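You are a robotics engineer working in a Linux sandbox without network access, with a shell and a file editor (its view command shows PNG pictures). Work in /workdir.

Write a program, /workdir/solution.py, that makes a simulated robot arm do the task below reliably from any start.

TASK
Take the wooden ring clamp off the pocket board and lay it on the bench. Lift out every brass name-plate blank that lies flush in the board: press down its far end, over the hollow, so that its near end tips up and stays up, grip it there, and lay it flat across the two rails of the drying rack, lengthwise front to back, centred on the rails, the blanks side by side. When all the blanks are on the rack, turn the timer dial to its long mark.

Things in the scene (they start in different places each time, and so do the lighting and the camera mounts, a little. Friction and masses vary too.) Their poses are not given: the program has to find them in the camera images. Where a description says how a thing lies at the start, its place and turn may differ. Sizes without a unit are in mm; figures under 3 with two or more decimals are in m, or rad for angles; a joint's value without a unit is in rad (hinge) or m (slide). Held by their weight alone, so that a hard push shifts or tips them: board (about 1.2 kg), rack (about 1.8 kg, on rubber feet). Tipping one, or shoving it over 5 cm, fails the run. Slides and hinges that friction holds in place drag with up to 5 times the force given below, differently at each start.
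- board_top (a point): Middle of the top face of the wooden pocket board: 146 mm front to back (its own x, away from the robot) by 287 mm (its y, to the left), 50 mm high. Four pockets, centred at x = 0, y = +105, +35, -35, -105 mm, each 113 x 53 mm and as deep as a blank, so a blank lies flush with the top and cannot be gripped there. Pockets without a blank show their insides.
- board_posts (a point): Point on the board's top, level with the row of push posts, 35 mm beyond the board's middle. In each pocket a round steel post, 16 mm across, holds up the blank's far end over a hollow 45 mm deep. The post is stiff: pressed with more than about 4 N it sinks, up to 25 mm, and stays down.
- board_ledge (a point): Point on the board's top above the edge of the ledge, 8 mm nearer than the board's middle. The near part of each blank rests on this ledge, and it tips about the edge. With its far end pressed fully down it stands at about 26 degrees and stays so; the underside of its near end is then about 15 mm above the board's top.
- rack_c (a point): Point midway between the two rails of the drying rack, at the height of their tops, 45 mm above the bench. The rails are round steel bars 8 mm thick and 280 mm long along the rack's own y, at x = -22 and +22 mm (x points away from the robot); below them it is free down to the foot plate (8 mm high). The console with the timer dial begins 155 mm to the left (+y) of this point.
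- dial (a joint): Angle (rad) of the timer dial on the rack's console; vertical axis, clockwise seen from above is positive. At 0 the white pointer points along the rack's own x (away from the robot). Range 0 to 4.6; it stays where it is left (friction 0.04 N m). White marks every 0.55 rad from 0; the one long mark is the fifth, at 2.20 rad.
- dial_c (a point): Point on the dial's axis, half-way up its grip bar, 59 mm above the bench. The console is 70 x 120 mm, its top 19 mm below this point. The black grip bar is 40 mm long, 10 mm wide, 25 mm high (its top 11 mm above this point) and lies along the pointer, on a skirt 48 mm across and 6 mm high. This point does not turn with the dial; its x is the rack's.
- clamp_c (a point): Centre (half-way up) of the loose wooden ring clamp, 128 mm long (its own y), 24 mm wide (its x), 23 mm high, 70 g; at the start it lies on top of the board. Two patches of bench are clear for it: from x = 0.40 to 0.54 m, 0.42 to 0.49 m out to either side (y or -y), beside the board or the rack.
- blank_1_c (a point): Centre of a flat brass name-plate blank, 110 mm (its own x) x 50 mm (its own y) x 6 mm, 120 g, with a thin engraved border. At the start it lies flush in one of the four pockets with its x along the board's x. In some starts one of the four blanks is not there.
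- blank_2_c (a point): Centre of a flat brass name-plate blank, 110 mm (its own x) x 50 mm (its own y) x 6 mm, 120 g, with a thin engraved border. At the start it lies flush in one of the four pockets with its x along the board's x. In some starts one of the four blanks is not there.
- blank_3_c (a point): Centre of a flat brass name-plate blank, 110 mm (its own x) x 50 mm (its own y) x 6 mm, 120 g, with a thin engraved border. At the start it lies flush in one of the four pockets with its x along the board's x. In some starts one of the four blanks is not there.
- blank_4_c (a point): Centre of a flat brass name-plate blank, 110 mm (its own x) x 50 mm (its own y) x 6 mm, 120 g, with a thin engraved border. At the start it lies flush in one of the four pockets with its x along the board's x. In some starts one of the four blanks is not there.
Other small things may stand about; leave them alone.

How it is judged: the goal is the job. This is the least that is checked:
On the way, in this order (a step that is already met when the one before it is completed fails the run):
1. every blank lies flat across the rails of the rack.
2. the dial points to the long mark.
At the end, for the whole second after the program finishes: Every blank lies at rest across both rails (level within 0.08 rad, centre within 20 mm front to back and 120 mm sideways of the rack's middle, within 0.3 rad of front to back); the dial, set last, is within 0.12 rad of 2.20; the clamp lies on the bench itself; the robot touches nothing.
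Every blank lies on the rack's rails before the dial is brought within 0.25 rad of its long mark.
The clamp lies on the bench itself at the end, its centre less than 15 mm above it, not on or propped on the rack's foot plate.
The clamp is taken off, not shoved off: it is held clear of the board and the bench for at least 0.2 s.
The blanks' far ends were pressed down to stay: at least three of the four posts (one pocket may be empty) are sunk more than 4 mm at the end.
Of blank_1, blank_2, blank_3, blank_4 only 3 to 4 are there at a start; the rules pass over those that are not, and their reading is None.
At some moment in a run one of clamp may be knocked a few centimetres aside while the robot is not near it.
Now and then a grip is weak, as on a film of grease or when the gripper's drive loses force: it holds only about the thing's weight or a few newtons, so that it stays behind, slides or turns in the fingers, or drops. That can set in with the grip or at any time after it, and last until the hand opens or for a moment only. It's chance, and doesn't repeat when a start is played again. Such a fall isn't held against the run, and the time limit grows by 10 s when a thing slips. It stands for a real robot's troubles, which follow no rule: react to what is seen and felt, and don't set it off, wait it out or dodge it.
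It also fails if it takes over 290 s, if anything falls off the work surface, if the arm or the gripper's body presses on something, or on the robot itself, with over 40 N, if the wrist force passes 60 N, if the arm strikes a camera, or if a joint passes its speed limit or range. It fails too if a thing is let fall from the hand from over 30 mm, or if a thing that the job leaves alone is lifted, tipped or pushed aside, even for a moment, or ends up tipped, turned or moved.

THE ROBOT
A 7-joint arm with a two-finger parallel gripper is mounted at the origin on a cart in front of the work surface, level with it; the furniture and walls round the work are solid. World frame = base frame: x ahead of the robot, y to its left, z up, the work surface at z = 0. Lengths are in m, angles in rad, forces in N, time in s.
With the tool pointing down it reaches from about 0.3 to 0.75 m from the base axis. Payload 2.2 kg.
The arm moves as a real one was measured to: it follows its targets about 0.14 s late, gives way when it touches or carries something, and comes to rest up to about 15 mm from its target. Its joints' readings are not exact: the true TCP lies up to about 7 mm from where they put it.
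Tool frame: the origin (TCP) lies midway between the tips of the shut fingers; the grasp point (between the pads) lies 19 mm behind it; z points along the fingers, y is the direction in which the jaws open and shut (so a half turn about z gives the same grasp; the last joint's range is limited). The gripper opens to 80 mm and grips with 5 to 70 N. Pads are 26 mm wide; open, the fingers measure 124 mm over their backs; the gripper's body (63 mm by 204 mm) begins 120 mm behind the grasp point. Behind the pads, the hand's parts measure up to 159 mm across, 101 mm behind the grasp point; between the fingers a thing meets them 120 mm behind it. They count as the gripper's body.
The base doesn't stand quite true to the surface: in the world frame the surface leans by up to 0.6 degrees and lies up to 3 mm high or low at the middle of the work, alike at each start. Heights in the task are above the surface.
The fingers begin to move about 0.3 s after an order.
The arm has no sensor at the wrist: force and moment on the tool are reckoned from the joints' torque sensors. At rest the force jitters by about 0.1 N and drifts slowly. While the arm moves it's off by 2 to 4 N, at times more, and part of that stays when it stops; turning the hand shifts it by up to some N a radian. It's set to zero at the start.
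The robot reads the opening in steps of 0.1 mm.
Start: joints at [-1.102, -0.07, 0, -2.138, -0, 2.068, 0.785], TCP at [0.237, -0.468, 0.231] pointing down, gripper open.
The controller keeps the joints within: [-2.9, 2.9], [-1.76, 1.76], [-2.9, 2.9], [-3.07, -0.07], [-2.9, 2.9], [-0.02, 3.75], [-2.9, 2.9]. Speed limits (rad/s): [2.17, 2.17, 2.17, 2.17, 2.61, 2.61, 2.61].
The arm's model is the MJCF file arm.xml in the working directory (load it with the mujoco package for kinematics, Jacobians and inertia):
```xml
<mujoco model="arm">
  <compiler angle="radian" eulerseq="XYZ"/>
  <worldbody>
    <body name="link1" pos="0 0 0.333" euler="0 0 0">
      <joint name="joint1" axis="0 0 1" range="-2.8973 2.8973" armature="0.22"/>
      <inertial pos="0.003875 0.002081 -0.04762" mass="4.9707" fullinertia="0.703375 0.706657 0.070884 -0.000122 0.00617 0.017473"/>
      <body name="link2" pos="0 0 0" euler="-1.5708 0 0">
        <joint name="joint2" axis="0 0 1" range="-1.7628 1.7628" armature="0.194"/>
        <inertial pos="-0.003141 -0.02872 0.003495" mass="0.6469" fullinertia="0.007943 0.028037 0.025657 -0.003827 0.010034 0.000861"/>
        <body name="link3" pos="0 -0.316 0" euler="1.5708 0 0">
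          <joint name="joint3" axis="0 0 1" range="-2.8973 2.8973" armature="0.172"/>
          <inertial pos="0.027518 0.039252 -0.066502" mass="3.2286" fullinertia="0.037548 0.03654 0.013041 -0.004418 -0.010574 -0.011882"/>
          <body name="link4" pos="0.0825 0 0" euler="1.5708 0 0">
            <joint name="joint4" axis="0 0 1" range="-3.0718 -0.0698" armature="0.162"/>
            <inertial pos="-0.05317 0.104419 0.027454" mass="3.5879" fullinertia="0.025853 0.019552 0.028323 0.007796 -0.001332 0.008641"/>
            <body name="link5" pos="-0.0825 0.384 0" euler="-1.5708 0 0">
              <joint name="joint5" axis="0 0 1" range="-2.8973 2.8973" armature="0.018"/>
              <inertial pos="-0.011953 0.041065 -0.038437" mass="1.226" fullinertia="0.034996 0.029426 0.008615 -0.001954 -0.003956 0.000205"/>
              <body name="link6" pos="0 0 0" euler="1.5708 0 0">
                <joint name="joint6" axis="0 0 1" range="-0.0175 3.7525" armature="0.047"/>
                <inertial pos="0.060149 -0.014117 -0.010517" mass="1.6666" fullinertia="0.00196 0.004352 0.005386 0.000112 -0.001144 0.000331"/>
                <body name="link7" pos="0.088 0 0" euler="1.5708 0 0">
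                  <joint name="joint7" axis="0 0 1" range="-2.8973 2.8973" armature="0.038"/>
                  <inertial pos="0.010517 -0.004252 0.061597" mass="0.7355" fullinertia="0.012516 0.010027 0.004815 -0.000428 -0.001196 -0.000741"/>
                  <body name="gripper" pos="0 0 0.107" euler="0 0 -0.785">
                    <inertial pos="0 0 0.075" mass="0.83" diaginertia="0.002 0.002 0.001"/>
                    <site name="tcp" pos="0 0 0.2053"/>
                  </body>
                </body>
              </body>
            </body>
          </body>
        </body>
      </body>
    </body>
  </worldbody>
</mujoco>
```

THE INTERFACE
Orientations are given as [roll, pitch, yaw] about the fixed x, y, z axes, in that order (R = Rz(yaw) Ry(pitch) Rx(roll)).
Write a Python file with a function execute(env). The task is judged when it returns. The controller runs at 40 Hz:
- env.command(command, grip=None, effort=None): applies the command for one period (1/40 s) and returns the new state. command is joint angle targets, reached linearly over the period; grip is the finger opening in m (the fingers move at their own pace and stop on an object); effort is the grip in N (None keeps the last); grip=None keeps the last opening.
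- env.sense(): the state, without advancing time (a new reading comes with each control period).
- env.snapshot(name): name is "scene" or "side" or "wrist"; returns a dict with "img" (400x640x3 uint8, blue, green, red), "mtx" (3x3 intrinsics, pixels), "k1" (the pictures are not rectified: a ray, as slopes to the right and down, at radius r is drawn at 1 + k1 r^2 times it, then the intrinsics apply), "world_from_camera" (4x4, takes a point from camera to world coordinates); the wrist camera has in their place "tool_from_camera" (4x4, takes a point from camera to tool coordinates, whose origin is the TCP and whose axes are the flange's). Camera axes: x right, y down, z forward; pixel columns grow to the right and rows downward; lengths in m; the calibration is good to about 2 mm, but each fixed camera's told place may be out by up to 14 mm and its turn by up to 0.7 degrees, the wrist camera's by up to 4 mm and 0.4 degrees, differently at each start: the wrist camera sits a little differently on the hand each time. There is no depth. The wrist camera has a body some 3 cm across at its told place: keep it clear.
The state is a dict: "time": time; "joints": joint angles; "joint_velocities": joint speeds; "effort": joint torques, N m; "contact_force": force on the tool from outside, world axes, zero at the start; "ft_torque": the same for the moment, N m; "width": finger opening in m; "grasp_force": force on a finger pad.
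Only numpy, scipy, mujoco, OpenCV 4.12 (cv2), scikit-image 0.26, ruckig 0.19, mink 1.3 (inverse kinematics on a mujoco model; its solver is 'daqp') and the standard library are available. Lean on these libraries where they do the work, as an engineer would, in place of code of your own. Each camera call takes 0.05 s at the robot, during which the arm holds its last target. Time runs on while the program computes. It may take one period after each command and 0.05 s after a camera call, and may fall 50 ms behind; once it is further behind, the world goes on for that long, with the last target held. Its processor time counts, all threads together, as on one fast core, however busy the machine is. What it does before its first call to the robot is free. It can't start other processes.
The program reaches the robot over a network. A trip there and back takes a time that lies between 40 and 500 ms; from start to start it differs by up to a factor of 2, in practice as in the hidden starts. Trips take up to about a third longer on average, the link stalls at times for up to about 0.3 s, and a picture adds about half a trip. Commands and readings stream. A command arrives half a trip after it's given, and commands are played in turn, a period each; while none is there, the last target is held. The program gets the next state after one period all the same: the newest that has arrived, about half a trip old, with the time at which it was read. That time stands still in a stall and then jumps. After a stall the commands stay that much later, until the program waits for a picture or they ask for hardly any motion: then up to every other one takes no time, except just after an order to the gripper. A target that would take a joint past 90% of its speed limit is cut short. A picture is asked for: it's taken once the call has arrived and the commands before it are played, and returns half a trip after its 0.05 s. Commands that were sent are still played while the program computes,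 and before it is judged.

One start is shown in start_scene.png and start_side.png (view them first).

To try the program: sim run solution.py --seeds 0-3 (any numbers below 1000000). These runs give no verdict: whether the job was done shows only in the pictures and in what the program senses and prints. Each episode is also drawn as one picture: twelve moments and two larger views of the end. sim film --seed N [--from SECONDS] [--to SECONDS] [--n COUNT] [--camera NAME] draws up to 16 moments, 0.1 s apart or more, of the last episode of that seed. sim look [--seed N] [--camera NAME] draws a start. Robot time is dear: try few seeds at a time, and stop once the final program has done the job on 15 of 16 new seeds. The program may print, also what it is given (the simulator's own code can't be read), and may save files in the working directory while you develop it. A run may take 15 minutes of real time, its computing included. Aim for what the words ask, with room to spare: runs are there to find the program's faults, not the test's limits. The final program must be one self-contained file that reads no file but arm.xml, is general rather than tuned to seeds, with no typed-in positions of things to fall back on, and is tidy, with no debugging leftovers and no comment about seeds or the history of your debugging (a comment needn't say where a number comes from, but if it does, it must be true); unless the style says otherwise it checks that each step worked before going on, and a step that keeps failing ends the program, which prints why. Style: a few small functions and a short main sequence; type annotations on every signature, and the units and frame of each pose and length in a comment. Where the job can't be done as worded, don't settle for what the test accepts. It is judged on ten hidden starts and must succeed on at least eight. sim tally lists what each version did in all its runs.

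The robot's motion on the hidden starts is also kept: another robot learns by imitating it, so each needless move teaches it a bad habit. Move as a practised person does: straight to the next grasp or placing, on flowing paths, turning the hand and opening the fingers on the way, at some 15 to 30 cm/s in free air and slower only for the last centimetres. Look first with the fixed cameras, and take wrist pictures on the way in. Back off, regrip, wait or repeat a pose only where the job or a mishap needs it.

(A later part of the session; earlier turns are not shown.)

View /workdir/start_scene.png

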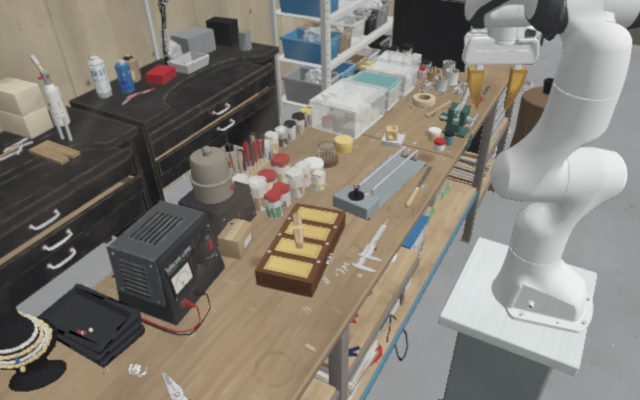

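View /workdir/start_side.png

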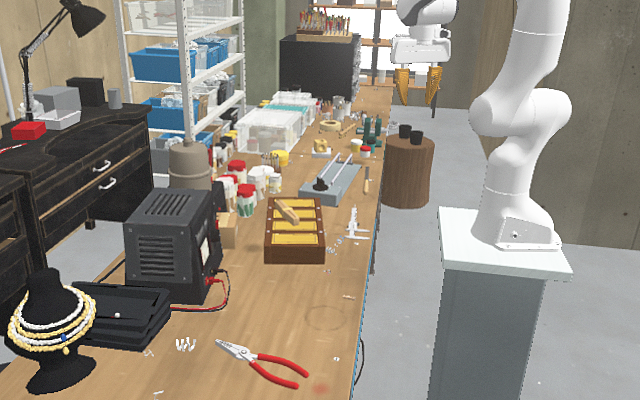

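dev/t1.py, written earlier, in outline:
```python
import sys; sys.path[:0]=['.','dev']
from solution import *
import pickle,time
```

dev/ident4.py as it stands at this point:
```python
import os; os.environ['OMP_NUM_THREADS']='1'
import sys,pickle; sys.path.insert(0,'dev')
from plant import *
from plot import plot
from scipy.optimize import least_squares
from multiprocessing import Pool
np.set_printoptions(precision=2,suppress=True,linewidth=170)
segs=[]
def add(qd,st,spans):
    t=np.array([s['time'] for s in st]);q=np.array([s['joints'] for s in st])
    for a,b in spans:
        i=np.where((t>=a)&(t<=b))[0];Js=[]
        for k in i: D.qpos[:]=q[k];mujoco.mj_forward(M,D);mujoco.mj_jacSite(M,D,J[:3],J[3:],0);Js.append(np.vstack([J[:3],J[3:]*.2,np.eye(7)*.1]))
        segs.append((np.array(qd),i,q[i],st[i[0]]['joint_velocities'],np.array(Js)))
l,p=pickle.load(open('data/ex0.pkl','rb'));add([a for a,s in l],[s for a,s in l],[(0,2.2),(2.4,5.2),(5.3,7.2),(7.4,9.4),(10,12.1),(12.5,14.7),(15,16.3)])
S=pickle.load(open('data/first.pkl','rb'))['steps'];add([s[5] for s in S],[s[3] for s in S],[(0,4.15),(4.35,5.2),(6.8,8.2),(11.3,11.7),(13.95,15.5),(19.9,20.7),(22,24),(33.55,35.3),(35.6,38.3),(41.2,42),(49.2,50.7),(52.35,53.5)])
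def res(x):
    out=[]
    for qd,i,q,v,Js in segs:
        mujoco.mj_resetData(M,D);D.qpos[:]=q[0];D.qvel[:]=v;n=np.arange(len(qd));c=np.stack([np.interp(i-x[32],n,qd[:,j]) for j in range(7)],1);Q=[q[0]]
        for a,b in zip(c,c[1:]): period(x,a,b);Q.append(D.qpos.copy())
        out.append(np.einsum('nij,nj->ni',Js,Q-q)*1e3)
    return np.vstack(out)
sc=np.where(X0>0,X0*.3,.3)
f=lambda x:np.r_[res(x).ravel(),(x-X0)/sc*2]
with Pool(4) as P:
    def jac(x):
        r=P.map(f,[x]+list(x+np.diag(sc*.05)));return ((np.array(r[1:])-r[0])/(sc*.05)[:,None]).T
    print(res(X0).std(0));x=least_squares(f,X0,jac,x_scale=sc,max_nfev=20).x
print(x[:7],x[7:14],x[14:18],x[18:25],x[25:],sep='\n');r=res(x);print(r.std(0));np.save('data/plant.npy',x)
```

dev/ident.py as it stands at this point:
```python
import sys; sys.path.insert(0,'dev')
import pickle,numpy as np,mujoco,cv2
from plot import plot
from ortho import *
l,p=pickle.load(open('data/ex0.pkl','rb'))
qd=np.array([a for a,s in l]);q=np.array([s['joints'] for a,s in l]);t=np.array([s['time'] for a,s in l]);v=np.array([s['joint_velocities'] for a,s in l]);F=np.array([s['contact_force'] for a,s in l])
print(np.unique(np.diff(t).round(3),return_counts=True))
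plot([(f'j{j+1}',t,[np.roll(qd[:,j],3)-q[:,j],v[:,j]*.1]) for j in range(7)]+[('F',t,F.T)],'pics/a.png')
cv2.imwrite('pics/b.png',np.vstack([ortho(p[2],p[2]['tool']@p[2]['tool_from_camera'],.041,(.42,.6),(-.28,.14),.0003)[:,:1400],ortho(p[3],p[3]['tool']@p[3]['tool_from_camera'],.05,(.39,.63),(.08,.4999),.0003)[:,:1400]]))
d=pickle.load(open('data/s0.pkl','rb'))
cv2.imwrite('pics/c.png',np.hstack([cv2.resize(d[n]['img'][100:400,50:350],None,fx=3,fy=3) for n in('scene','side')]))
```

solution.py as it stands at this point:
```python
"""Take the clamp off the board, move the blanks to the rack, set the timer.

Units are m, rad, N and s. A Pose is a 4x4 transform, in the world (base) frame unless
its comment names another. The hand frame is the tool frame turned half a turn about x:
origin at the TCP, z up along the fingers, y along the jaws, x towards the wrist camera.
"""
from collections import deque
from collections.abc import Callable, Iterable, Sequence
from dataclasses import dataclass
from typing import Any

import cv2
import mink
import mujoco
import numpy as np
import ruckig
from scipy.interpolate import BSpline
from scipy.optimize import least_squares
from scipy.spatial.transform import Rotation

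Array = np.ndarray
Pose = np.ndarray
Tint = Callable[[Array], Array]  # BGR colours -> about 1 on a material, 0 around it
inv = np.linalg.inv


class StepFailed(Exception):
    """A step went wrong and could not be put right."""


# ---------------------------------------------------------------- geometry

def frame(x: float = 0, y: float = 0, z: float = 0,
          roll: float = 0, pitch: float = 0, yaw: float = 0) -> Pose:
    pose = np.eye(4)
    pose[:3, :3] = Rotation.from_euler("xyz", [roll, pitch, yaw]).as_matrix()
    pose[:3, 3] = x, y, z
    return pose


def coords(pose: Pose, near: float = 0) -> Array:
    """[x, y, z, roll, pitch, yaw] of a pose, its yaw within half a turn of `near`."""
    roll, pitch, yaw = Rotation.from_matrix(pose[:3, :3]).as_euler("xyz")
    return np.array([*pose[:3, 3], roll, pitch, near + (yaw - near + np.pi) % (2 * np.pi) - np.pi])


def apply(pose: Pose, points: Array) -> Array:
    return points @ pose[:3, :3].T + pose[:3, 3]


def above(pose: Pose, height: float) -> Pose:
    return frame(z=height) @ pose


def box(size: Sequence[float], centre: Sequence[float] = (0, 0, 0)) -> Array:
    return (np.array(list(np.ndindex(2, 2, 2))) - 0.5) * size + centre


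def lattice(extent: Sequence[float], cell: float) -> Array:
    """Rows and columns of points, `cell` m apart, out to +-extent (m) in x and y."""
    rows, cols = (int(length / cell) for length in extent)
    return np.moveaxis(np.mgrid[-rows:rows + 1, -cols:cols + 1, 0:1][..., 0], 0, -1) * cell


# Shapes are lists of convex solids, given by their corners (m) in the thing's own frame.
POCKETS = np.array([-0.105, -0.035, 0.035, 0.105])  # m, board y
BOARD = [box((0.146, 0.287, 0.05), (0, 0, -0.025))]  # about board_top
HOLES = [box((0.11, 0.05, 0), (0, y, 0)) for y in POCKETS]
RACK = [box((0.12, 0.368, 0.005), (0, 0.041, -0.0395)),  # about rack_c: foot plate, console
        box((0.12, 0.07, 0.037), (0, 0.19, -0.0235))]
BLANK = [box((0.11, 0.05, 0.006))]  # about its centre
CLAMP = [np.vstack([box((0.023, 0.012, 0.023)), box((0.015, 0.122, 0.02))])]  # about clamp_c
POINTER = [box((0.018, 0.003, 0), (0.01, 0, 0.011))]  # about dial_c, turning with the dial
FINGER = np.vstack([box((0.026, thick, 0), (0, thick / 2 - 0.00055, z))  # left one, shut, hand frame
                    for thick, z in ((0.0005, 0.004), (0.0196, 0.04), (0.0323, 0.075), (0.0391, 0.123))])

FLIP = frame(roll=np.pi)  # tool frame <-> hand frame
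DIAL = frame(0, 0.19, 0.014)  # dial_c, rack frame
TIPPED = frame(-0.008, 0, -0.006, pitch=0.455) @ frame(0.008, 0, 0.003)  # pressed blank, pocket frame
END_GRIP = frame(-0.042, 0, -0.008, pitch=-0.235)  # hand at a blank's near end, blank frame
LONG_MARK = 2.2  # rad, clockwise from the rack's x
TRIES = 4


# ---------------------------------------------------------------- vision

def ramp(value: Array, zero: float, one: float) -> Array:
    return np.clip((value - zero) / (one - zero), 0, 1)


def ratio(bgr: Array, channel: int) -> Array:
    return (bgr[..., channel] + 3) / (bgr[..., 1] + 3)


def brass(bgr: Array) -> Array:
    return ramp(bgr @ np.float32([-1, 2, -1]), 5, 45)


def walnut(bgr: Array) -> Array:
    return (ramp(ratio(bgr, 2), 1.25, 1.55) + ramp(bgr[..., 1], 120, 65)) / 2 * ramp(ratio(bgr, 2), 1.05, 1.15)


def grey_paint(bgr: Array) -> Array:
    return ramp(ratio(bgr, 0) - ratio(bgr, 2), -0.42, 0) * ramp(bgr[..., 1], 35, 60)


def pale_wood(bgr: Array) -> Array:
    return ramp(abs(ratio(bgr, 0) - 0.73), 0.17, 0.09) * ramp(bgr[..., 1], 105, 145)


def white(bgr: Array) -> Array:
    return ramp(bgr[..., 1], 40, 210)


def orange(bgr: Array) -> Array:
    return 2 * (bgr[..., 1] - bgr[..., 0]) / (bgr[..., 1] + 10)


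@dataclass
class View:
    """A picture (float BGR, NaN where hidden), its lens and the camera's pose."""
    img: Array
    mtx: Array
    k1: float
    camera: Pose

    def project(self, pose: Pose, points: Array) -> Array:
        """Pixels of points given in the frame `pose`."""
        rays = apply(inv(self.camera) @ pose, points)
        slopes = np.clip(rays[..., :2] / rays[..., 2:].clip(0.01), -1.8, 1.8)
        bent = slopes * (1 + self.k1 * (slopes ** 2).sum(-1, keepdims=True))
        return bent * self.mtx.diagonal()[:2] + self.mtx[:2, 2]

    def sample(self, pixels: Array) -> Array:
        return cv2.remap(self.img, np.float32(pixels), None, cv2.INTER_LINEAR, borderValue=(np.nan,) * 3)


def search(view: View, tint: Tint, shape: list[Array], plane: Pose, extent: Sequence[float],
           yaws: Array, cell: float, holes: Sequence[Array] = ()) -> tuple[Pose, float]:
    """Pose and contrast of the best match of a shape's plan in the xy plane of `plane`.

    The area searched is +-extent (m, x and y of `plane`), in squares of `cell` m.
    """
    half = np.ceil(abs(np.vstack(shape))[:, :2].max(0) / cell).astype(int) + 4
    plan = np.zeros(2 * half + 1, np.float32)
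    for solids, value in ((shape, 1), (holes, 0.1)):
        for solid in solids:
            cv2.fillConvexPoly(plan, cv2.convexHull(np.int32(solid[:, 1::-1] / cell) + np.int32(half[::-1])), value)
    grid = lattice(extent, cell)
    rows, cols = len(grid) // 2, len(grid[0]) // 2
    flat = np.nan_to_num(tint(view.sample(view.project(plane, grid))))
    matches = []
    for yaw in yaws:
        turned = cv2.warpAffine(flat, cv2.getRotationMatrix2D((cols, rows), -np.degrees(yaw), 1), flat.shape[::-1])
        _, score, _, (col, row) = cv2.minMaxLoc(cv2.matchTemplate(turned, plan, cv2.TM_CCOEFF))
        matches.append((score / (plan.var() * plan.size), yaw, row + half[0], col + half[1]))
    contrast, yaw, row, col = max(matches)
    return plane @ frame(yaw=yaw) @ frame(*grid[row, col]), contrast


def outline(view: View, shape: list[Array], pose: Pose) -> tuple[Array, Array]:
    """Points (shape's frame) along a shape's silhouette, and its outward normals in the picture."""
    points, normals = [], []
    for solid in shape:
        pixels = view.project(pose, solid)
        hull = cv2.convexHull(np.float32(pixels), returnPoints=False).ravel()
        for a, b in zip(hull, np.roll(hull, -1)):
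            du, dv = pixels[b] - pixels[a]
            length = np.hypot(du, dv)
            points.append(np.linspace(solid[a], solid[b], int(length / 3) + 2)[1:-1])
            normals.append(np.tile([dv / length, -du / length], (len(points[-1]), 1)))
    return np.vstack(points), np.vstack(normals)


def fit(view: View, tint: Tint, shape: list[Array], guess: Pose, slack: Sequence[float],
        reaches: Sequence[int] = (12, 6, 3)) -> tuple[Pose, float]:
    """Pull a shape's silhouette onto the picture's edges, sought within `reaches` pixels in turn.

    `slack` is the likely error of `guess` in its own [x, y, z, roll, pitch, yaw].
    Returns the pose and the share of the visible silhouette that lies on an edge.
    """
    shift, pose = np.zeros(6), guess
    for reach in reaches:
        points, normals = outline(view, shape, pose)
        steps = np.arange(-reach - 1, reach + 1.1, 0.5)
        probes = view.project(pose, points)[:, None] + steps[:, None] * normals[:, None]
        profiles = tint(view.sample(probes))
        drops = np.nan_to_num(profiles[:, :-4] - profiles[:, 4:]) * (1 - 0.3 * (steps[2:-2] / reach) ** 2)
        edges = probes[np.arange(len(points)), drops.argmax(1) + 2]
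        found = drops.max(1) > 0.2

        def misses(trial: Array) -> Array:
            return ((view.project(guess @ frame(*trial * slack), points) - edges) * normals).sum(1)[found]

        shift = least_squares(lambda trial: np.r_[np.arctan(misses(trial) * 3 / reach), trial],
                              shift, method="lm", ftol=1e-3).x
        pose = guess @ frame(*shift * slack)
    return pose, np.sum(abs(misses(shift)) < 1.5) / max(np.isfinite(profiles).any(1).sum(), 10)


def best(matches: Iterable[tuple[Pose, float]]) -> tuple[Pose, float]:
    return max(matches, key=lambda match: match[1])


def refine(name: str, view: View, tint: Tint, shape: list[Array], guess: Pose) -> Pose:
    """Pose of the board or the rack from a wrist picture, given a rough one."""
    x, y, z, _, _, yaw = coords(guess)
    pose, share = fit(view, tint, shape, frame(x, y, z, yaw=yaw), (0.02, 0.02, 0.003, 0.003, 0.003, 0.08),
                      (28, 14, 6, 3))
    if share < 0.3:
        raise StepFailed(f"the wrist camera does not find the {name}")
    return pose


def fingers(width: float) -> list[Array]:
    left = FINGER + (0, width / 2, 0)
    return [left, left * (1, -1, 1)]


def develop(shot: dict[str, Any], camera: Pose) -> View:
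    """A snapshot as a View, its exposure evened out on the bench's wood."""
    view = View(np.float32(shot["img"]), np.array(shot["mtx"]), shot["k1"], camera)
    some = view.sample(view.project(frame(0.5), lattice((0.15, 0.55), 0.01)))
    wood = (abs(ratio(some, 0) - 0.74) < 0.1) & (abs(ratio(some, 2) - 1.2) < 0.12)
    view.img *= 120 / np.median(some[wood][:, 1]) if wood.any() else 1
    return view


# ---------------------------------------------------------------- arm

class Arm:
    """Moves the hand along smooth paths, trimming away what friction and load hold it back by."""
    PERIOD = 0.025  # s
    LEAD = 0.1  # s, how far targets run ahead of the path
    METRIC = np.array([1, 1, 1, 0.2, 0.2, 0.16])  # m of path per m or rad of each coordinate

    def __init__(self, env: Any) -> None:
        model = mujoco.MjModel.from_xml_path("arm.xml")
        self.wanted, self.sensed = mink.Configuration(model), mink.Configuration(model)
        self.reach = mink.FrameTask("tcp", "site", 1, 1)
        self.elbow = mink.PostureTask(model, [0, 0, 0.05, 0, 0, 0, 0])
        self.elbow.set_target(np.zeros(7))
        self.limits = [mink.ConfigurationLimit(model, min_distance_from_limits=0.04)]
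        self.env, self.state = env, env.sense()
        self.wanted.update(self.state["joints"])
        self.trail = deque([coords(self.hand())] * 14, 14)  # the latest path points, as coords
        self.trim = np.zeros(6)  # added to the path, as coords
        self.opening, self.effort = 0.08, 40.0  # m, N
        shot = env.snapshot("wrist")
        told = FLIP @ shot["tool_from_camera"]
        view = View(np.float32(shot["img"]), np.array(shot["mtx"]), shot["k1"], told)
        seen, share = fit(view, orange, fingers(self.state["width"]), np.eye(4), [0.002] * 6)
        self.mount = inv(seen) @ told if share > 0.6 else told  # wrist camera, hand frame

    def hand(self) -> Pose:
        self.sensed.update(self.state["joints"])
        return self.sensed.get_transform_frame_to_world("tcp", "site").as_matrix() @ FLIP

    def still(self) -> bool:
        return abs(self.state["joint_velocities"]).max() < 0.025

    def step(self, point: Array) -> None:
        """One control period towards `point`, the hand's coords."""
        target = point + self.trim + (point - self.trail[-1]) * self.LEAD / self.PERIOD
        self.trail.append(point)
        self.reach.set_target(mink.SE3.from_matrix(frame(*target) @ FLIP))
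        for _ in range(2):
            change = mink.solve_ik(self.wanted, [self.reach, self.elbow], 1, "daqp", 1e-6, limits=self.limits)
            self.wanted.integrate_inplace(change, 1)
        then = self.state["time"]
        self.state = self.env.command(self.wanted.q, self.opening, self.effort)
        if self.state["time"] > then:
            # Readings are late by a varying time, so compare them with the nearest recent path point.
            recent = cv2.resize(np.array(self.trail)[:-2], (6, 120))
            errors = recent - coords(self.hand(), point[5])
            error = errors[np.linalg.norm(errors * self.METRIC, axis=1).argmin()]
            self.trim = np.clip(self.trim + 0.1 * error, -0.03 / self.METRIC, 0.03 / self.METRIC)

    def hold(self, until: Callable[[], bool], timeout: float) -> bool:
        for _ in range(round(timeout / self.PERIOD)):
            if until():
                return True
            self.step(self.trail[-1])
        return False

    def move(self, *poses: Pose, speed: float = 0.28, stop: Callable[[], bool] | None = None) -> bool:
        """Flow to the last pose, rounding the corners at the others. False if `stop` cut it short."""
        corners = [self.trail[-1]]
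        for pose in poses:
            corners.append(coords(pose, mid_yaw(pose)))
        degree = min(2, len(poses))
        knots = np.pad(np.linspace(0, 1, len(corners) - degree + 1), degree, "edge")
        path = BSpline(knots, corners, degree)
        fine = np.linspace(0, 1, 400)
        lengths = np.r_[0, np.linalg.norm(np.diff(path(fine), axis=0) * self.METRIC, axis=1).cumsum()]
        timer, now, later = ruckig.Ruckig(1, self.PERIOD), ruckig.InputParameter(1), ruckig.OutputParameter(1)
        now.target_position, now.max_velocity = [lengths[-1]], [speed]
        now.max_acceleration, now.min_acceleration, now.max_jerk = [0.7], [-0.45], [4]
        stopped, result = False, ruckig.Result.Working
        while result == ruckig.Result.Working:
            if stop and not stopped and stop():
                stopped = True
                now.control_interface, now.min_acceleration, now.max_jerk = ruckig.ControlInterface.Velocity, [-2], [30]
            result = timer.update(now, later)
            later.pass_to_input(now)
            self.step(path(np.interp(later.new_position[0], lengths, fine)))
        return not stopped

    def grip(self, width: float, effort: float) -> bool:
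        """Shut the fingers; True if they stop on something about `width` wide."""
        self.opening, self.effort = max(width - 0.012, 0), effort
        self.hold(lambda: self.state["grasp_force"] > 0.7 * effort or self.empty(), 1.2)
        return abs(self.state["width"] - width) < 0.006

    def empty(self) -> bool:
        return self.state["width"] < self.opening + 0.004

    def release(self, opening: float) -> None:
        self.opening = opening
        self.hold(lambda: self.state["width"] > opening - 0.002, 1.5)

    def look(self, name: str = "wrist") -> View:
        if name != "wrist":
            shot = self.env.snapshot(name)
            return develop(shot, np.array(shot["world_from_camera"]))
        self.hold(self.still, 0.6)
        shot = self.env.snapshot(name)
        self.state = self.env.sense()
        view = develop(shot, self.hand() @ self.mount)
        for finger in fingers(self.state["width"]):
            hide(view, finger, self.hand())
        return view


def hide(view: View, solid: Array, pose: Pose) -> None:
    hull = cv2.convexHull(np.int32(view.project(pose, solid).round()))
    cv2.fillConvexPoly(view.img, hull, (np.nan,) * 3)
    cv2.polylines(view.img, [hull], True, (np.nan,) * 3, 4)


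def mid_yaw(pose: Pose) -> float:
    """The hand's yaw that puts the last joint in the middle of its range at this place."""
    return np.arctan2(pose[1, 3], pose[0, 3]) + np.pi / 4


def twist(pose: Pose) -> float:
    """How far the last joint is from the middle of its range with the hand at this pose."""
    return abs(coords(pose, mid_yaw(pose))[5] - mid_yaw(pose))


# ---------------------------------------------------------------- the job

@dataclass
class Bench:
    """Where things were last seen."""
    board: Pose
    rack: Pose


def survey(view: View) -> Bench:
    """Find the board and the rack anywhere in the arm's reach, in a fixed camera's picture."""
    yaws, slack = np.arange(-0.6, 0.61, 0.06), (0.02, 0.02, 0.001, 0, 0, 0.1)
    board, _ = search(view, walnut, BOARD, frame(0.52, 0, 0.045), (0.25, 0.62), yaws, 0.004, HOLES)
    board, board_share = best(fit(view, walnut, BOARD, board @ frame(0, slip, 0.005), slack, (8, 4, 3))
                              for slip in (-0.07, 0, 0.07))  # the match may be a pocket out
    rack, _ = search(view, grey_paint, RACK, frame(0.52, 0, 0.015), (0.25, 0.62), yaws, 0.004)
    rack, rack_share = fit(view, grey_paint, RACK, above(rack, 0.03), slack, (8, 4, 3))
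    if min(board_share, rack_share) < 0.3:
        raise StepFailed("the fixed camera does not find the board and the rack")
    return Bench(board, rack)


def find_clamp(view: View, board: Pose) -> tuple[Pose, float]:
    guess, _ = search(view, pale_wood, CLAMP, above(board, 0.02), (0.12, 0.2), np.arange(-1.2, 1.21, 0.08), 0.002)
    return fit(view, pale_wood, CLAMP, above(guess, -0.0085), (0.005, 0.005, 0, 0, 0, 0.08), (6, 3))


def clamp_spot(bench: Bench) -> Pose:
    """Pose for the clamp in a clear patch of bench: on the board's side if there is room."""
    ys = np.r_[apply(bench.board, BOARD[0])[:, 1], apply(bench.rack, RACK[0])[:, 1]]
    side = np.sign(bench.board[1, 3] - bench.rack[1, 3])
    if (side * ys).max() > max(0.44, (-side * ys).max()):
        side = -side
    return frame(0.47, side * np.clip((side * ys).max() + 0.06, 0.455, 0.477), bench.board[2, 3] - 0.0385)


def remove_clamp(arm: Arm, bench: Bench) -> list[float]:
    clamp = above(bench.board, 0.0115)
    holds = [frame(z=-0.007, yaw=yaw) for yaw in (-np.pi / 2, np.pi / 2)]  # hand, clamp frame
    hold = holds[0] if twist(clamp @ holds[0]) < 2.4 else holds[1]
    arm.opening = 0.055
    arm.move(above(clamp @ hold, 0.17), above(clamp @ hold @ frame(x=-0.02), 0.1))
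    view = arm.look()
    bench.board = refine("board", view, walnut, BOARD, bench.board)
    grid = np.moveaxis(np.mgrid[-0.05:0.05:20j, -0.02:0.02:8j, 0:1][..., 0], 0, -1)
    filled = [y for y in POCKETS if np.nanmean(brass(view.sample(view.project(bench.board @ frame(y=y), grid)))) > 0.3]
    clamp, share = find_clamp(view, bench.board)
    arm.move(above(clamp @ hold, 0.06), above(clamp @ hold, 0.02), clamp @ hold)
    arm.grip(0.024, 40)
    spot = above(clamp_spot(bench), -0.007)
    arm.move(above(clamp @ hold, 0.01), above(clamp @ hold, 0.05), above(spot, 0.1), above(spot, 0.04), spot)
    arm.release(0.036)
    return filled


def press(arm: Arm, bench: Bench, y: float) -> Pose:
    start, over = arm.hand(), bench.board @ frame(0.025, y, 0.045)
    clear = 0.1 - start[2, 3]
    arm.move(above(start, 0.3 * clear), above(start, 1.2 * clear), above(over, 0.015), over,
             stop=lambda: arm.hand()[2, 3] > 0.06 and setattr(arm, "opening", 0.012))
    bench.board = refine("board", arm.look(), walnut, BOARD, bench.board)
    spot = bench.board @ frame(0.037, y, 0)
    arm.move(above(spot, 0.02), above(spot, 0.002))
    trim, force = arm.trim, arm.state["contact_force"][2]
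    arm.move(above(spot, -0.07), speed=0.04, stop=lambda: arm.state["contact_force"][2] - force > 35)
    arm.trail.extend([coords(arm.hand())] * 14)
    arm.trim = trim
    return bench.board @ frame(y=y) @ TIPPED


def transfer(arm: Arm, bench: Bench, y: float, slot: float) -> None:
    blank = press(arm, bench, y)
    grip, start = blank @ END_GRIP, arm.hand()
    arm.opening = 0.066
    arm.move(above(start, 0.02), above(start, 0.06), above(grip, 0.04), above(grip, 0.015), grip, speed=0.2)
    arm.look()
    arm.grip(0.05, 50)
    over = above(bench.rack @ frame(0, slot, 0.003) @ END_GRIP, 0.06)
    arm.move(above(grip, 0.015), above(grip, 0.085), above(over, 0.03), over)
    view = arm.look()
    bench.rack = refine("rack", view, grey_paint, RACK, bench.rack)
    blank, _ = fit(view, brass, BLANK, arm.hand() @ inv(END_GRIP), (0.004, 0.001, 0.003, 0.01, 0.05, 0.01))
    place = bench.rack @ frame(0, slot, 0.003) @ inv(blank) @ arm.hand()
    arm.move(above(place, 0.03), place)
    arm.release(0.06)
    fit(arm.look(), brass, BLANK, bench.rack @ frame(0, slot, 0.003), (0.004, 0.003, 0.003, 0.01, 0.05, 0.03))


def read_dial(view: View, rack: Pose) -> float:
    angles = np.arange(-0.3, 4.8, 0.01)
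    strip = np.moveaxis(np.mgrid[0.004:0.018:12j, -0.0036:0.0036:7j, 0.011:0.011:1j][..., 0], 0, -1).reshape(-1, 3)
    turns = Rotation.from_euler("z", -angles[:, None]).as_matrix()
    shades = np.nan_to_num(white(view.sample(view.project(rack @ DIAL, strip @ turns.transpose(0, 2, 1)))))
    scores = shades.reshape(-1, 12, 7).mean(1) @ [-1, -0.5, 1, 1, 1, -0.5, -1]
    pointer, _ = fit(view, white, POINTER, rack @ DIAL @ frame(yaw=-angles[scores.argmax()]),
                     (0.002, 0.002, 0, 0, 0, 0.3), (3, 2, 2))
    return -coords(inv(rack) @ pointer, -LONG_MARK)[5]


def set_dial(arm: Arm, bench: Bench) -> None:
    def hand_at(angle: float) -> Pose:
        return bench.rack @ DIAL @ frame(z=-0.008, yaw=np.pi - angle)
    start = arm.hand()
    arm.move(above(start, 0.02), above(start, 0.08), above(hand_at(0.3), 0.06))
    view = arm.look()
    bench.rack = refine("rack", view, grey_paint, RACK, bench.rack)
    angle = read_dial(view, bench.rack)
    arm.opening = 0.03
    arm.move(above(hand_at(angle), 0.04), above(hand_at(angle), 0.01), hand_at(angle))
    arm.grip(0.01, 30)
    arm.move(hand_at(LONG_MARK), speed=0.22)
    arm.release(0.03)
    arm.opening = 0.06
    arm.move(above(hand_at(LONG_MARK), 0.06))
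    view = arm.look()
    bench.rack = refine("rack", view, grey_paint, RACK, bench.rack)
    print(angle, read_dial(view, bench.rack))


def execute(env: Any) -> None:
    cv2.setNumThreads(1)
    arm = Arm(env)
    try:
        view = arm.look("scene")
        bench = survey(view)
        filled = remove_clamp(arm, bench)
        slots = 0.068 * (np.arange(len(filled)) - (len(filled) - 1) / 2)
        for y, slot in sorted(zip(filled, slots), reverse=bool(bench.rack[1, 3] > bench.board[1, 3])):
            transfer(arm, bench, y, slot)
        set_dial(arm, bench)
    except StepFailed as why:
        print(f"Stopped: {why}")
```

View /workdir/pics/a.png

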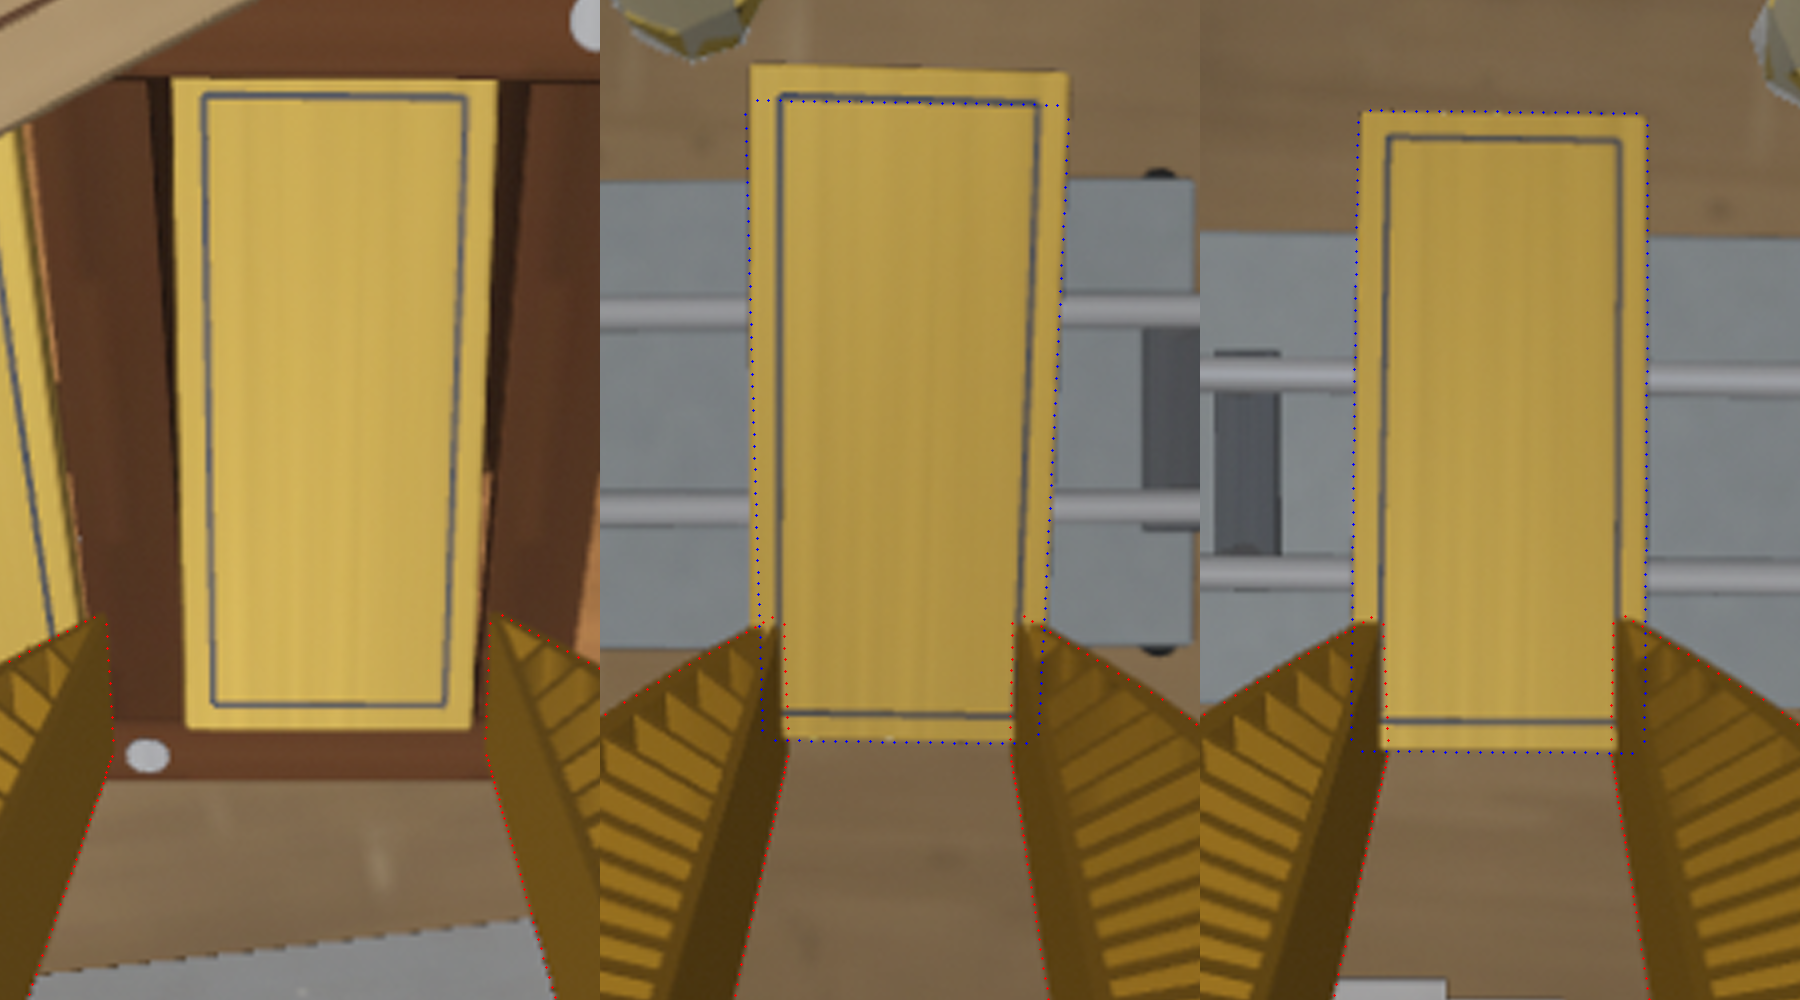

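```bash
cd /workdir; sed -i 's/^f=lambda x:/def f(x): return /' dev/ident4.py; python dev/ident4.py; sim film --seed 0 --from 39.6 --to 41.8 --n 12 --camera wrist; ls -t pics | head -2; cp pics/$(ls -t pics | head -1) pics/f.png
```

View /workdir/pics/f.png

```text
[2.78 4.87 2.39 0.92 0.9  4.57 1.11 1.05 0.3  1.06 0.95 0.89 2.55]
[46.4  28.66 40.4  23.57 22.95 26.85  3.5 ]
[5.77 5.88 5.95 5.13 2.07 2.51 0.4 ]
[409.65  11.62  38.64   1.46]
[1.1  1.36 0.45 0.9  0.58 0.34 0.22]
[-0.24 -1.15  0.13  0.46  0.06  0.01  0.    3.22]
[0.62 0.76 0.57 0.17 0.33 1.16 0.13 0.23 0.09 0.22 0.19 0.25 0.73]
picture: /workdir/pics/part_0_0.png
part_0_0.png
a.png
```

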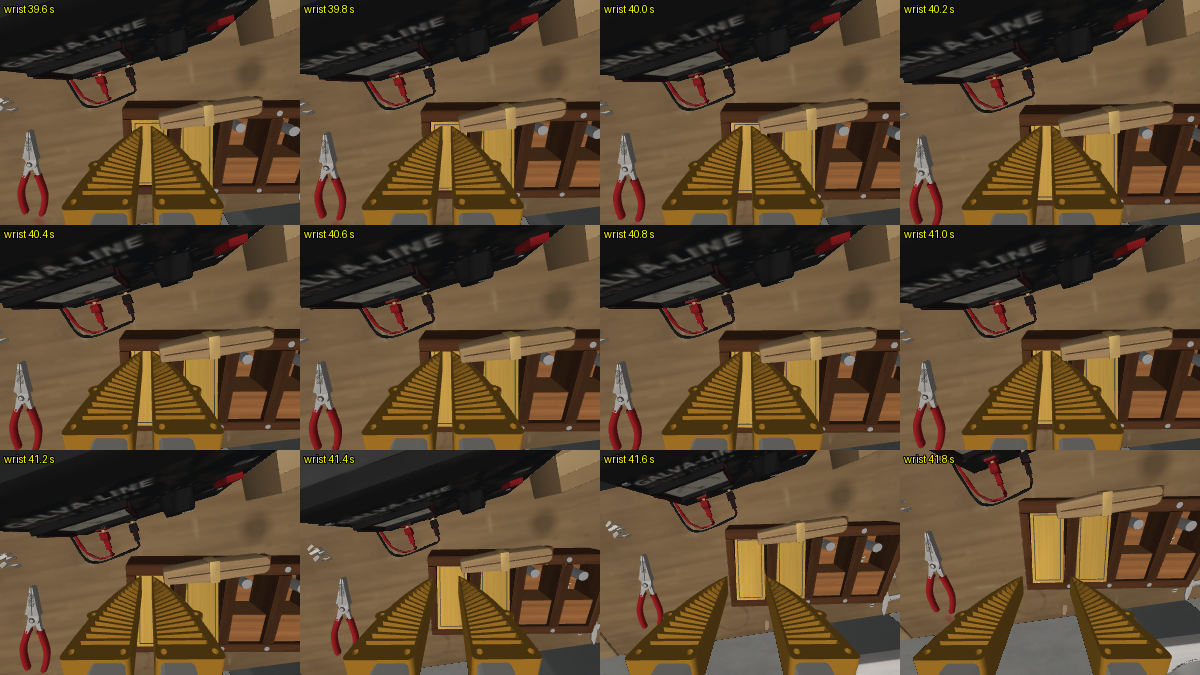

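```bash
cd /workdir; python - <<'E'
s=open('solution.py').read()
a=s.index('class Arm:'); b=s.index('    def grip(self')
s=s[:a]+'''class Arm:
    """Moves the hand along smooth paths, making up for the servo's lag, friction and sag."""
    PERIOD = 0.025  # s
    METRIC = np.array([1, 1, 1, 0.2, 0.2, 0.16])  # m of path per m or rad of each coordinate
    BLEND = np.hanning(11)[1:-1] / 5  # weights that smooth the path over time
    # The servo, as fitted to recorded motion: a spring and a damper in each joint (N m/rad,
    # N m s/rad) and at the flange (also N/m, N s/m), and each joint's friction and load (N m).
    JOINT_SPRING = np.diag([46, 29, 40, 24, 23, 27, 3.5])
    JOINT_DAMPER = np.diag([5.8, 5.9, 5.9, 5.1, 2.1, 2.5, 0.4])
    FLANGE_SPRING = np.diag([410] * 3 + [11.6] * 3)
    FLANGE_DAMPER = np.diag([38.6] * 3 + [1.46] * 3)
    FRICTION = np.array([1.1, 1.36, 0.45, 0.9, 0.58, 0.34, 0.22])
    LOAD = np.array([-0.24, -1.15, 0.13, 0.46, 0.06, 0, 0])

    def __init__(self, env: Any) -> None:
        self.model = mujoco.MjModel.from_xml_path("arm.xml")
        self.model.opt.gravity[:] = 0
        self.wanted, self.sensed = mink.Configuration(self.model), mink.Configuration(self.model)
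        self.reach = mink.FrameTask("tcp", "site", 1, 1)
        self.elbow = mink.PostureTask(self.model, [0, 0, 0.05, 0, 0, 0, 0])
        self.elbow.set_target(np.zeros(7))
        self.limits = [mink.ConfigurationLimit(self.model, min_distance_from_limits=0.06)]
        self.env, self.state = env, env.sense()
        self.wanted.update(self.state["joints"])
        self.asked = deque([coords(self.hand())] * 9, 9)  # the latest path points, as coords
        self.trail = deque([self.wanted.q] * 18, 18)  # the latest wanted joint angles
        self.trim = np.zeros(7)  # rad, integrated joint error
        self.yielding = False  # in contact: let the thing touched lead, and leave the trim alone
        self.push = 0.0  # N, downwards
        self.opening, self.effort = 0.08, 40.0  # m, N
        shot = env.snapshot("wrist")
        told = FLIP @ shot["tool_from_camera"]
        view = View(np.float32(shot["img"]), np.array(shot["mtx"]), shot["k1"], told)
        seen, share = fit(view, orange, fingers(self.state["width"]), np.eye(4), [0.002] * 6)
        self.mount = inv(seen) @ told if share > 0.6 else told  # wrist camera, hand frame

    def hand(self) -> Pose:
        self.sensed.update(self.state["joints"])
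        return self.sensed.get_transform_frame_to_world("tcp", "site").as_matrix() @ FLIP

    def still(self) -> bool:
        return np.allclose(self.asked[2], self.asked[-1]) and abs(self.state["joint_velocities"]).max() < 0.025

    def lead(self) -> Array:
        """How far (rad) the joint targets must lie from the path for the arm to keep to it."""
        before, now, after = list(self.trail)[-3:]
        data = self.wanted.data
        data.qvel, data.qacc = (after - before) / (2 * self.PERIOD), (after - 2 * now + before) / self.PERIOD ** 2
        mujoco.mj_inverse(self.model, data)
        flange, tip = np.zeros((6, 7)), np.zeros((3, 7))
        mujoco.mj_jacBody(self.model, data, flange[:3], flange[3:], self.model.body("gripper").id)
        mujoco.mj_jacSite(self.model, data, tip, None, self.model.site("tcp").id)
        torque = (data.qfrc_inverse + (self.JOINT_DAMPER + flange.T @ self.FLANGE_DAMPER @ flange) @ data.qvel
                  + self.FRICTION * np.tanh(data.qvel / V0) + self.LOAD - self.push * tip[2])
        return np.linalg.solve(self.JOINT_SPRING + flange.T @ self.FLANGE_SPRING @ flange, torque)

    def step(self, point: Array) -> None:
        """One control period towards `point`, the hand's coords."""
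        self.asked.append(point)
        self.reach.set_target(mink.SE3.from_matrix(frame(*self.BLEND @ self.asked) @ FLIP))
        for _ in range(2):
            change = mink.solve_ik(self.wanted, [self.reach, self.elbow], 1, "daqp", 1e-6, limits=self.limits)
            self.wanted.integrate_inplace(change, 1)
        self.trail.append(self.wanted.q)
        then = self.state["time"]
        self.state = self.env.command(self.trail[-2] + self.lead() + self.trim, self.opening, self.effort)
        if self.state["time"] > then and not self.yielding:
            # Readings are late by a varying time, so compare them with the nearest recent path point.
            errors = cv2.resize(np.array(self.trail)[:-3], (7, 300)) - self.state["joints"]
            self.trim = np.clip(self.trim + GAIN * min(errors, key=np.linalg.norm), -0.04, 0.04)

    def hold(self, until: Callable[[], bool], timeout: float) -> bool:
        for _ in range(round(timeout / self.PERIOD)):
            if until():
                return True
            self.step(self.asked[-1])
        return False

    def move(self, *poses: Pose, speed: float = 0.28, stop: Callable[[], bool] = lambda: False) -> bool:
        """Flow to the last pose, rounding the corners at the others. False if `stop` cut it short."""
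        corners = [self.asked[-1]] + [coords(pose, mid_yaw(pose)) for pose in poses]
        degree = min(2, len(poses))
        path = BSpline(np.pad(np.linspace(0, 1, len(corners) - degree + 1), degree, "edge"), corners, degree)
        fine = np.linspace(0, 1, 1000)
        lengths = np.r_[0, np.linalg.norm(np.diff(path(fine), axis=0) * self.METRIC, axis=1).cumsum()]
        limits, timing = ruckig.InputParameter(1), ruckig.Trajectory(1)
        limits.target_position, limits.max_velocity = [lengths[-1]], [speed]
        limits.max_acceleration, limits.min_acceleration, limits.max_jerk = [0.7], [-0.45], [20]
        ruckig.Ruckig(1).calculate(limits, timing)
        for time in np.arange(0, timing.duration, self.PERIOD) + self.PERIOD:
            if stop():
                return False
            self.step(path(np.interp(timing.at_time(time)[0][0], lengths, fine)))
        return True

'''+s[b:]
s=s.replace("GAIN * min(errors, key=np.linalg.norm)","GAIN * errors[(errors ** 2).sum(1).argmin()]").replace("TRIES = 4","TRIES = 4\nV0, GAIN = 0.01, 0.03")
open('solution.py','w').write(s)
E
cat > dev/tc.py <<'E'
from t1 import *
import solution,plant
x0=np.load('data/plant.npy')
class E:
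    def __init__(s,x,dl):
        s.x=x;mujoco.mj_resetData(plant.M,plant.D);plant.D.qpos[:]=[-1.102,-.07,0,-2.138,0,2.068,.785];s.c=[plant.D.qpos.copy()]*20;s.dl=dl;s.t=0
    def sense(s): return dict(time=s.t,joints=plant.D.qpos.copy(),joint_velocities=plant.D.qvel.copy(),width=.08)
    def snapshot(s,n): return pickle.load(open('data/s0.pkl','rb'))[n]
    def command(s,q,*a): s.c.append(q);plant.period(s.x,s.c[-s.dl-2],s.c[-s.dl-1]);s.t+=.025;return s.sense()
for v0 in(.003,.01,.03):
  for g in(0,.02,.04,.06):
    solution.V0,solution.GAIN=v0,g;R=[];rs=np.random.default_rng(0)
    for k in range(6):
        x=x0*(1+rs.normal(size=33)*np.r_[[.05]*18,[.2]*14,0]);a=Arm(E(x,3+k%3))
        for ps in([frame(.5,.3,.16,yaw=1.5)],[frame(.55,.3,.1,yaw=1.4),frame(.55,.3,.05,yaw=1.4)],[frame(.55,.3,.1,yaw=1.4),frame(.47,.45,.1),frame(.47,.45,.005)],[frame(.47,.45,.12),frame(.55,.2,.1)],[frame(.56,.2,.035)],[frame(.56,.2,.1),frame(.48,.2,.1,0,.22),frame(.48,.2,.055,0,.22)],[frame(.48,.2,.14,0,.22),frame(.48,-.2,.1,0,-.22)],[frame(.49,-.2,.04,0,-.22)]):
            a.move(*ps);t=a.state['time'];a.hold(a.still,.6);R.append(np.r_[coords(inv(ps[-1])@a.hand()),a.state['time']-t]*1e3)
    R=np.array(R);print(v0,g,np.sqrt((R**2).mean(0)),abs(R).max(0))
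E
python dev/tc.py
```

```text
0.003 0 [  1.1   1.    1.1   1.1   1.2   2.3 203.4] [  2.6   2.4   2.    2.8   2.7   4.6 250. ]
0.003 0.02 [  1.4   1.1   0.8   0.9   1.    2.7 204.4] [  3.9   3.5   2.2   2.6   2.4  10.2 250. ]
0.003 0.04 [  1.4   1.2   1.    0.7   1.1   2.7 205.4] [  3.7   4.8   2.7   1.9   3.1  10.7 250. ]
0.003 0.06 [  1.3   1.4   1.    0.7   1.2   2.5 207.8] [  3.3   5.4   2.5   2.    2.7   9.3 250. ]
0.01 0 [  1.1   1.1   1.2   1.2   1.2   2.4 200.2] [  2.8   2.4   2.1   3.3   3.3   4.8 250. ]
0.01 0.02 [  1.4   1.3   0.8   1.    1.1   2.9 200.7] [  4.    3.9   2.1   2.7   3.   10.2 250. ]
0.01 0.04 [  1.4   1.5   1.    0.8   1.1   3.  202.3] [  3.8   5.4   2.2   2.3   2.7  11.2 250. ]
0.01 0.06 [  1.4   1.7   1.    0.8   1.3   2.9 203.9] [  3.3   6.5   2.6   2.2   4.8   9.8 250. ]
0.03 0 [  1.4   1.6   1.3   1.6   1.7   3.  191.8] [  3.1   3.4   2.5   4.5   5.    7.  250. ]
0.03 0.02 [  1.6   2.    0.9   1.3   1.5   3.6 191.8] [  4.1   4.8   1.9   3.7   4.9  11.6 250. ]
0.03 0.04 [  1.5   2.2   1.    1.1   1.7   4.3 192.4] [  3.9   7.2   2.8   2.4   4.9  12.4 250. ]
0.03 0.06 [  1.5   2.3   1.2   1.2   2.    4.4 192.9] [  3.5   8.9   3.5   3.    5.3  10.8 250. ]
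```

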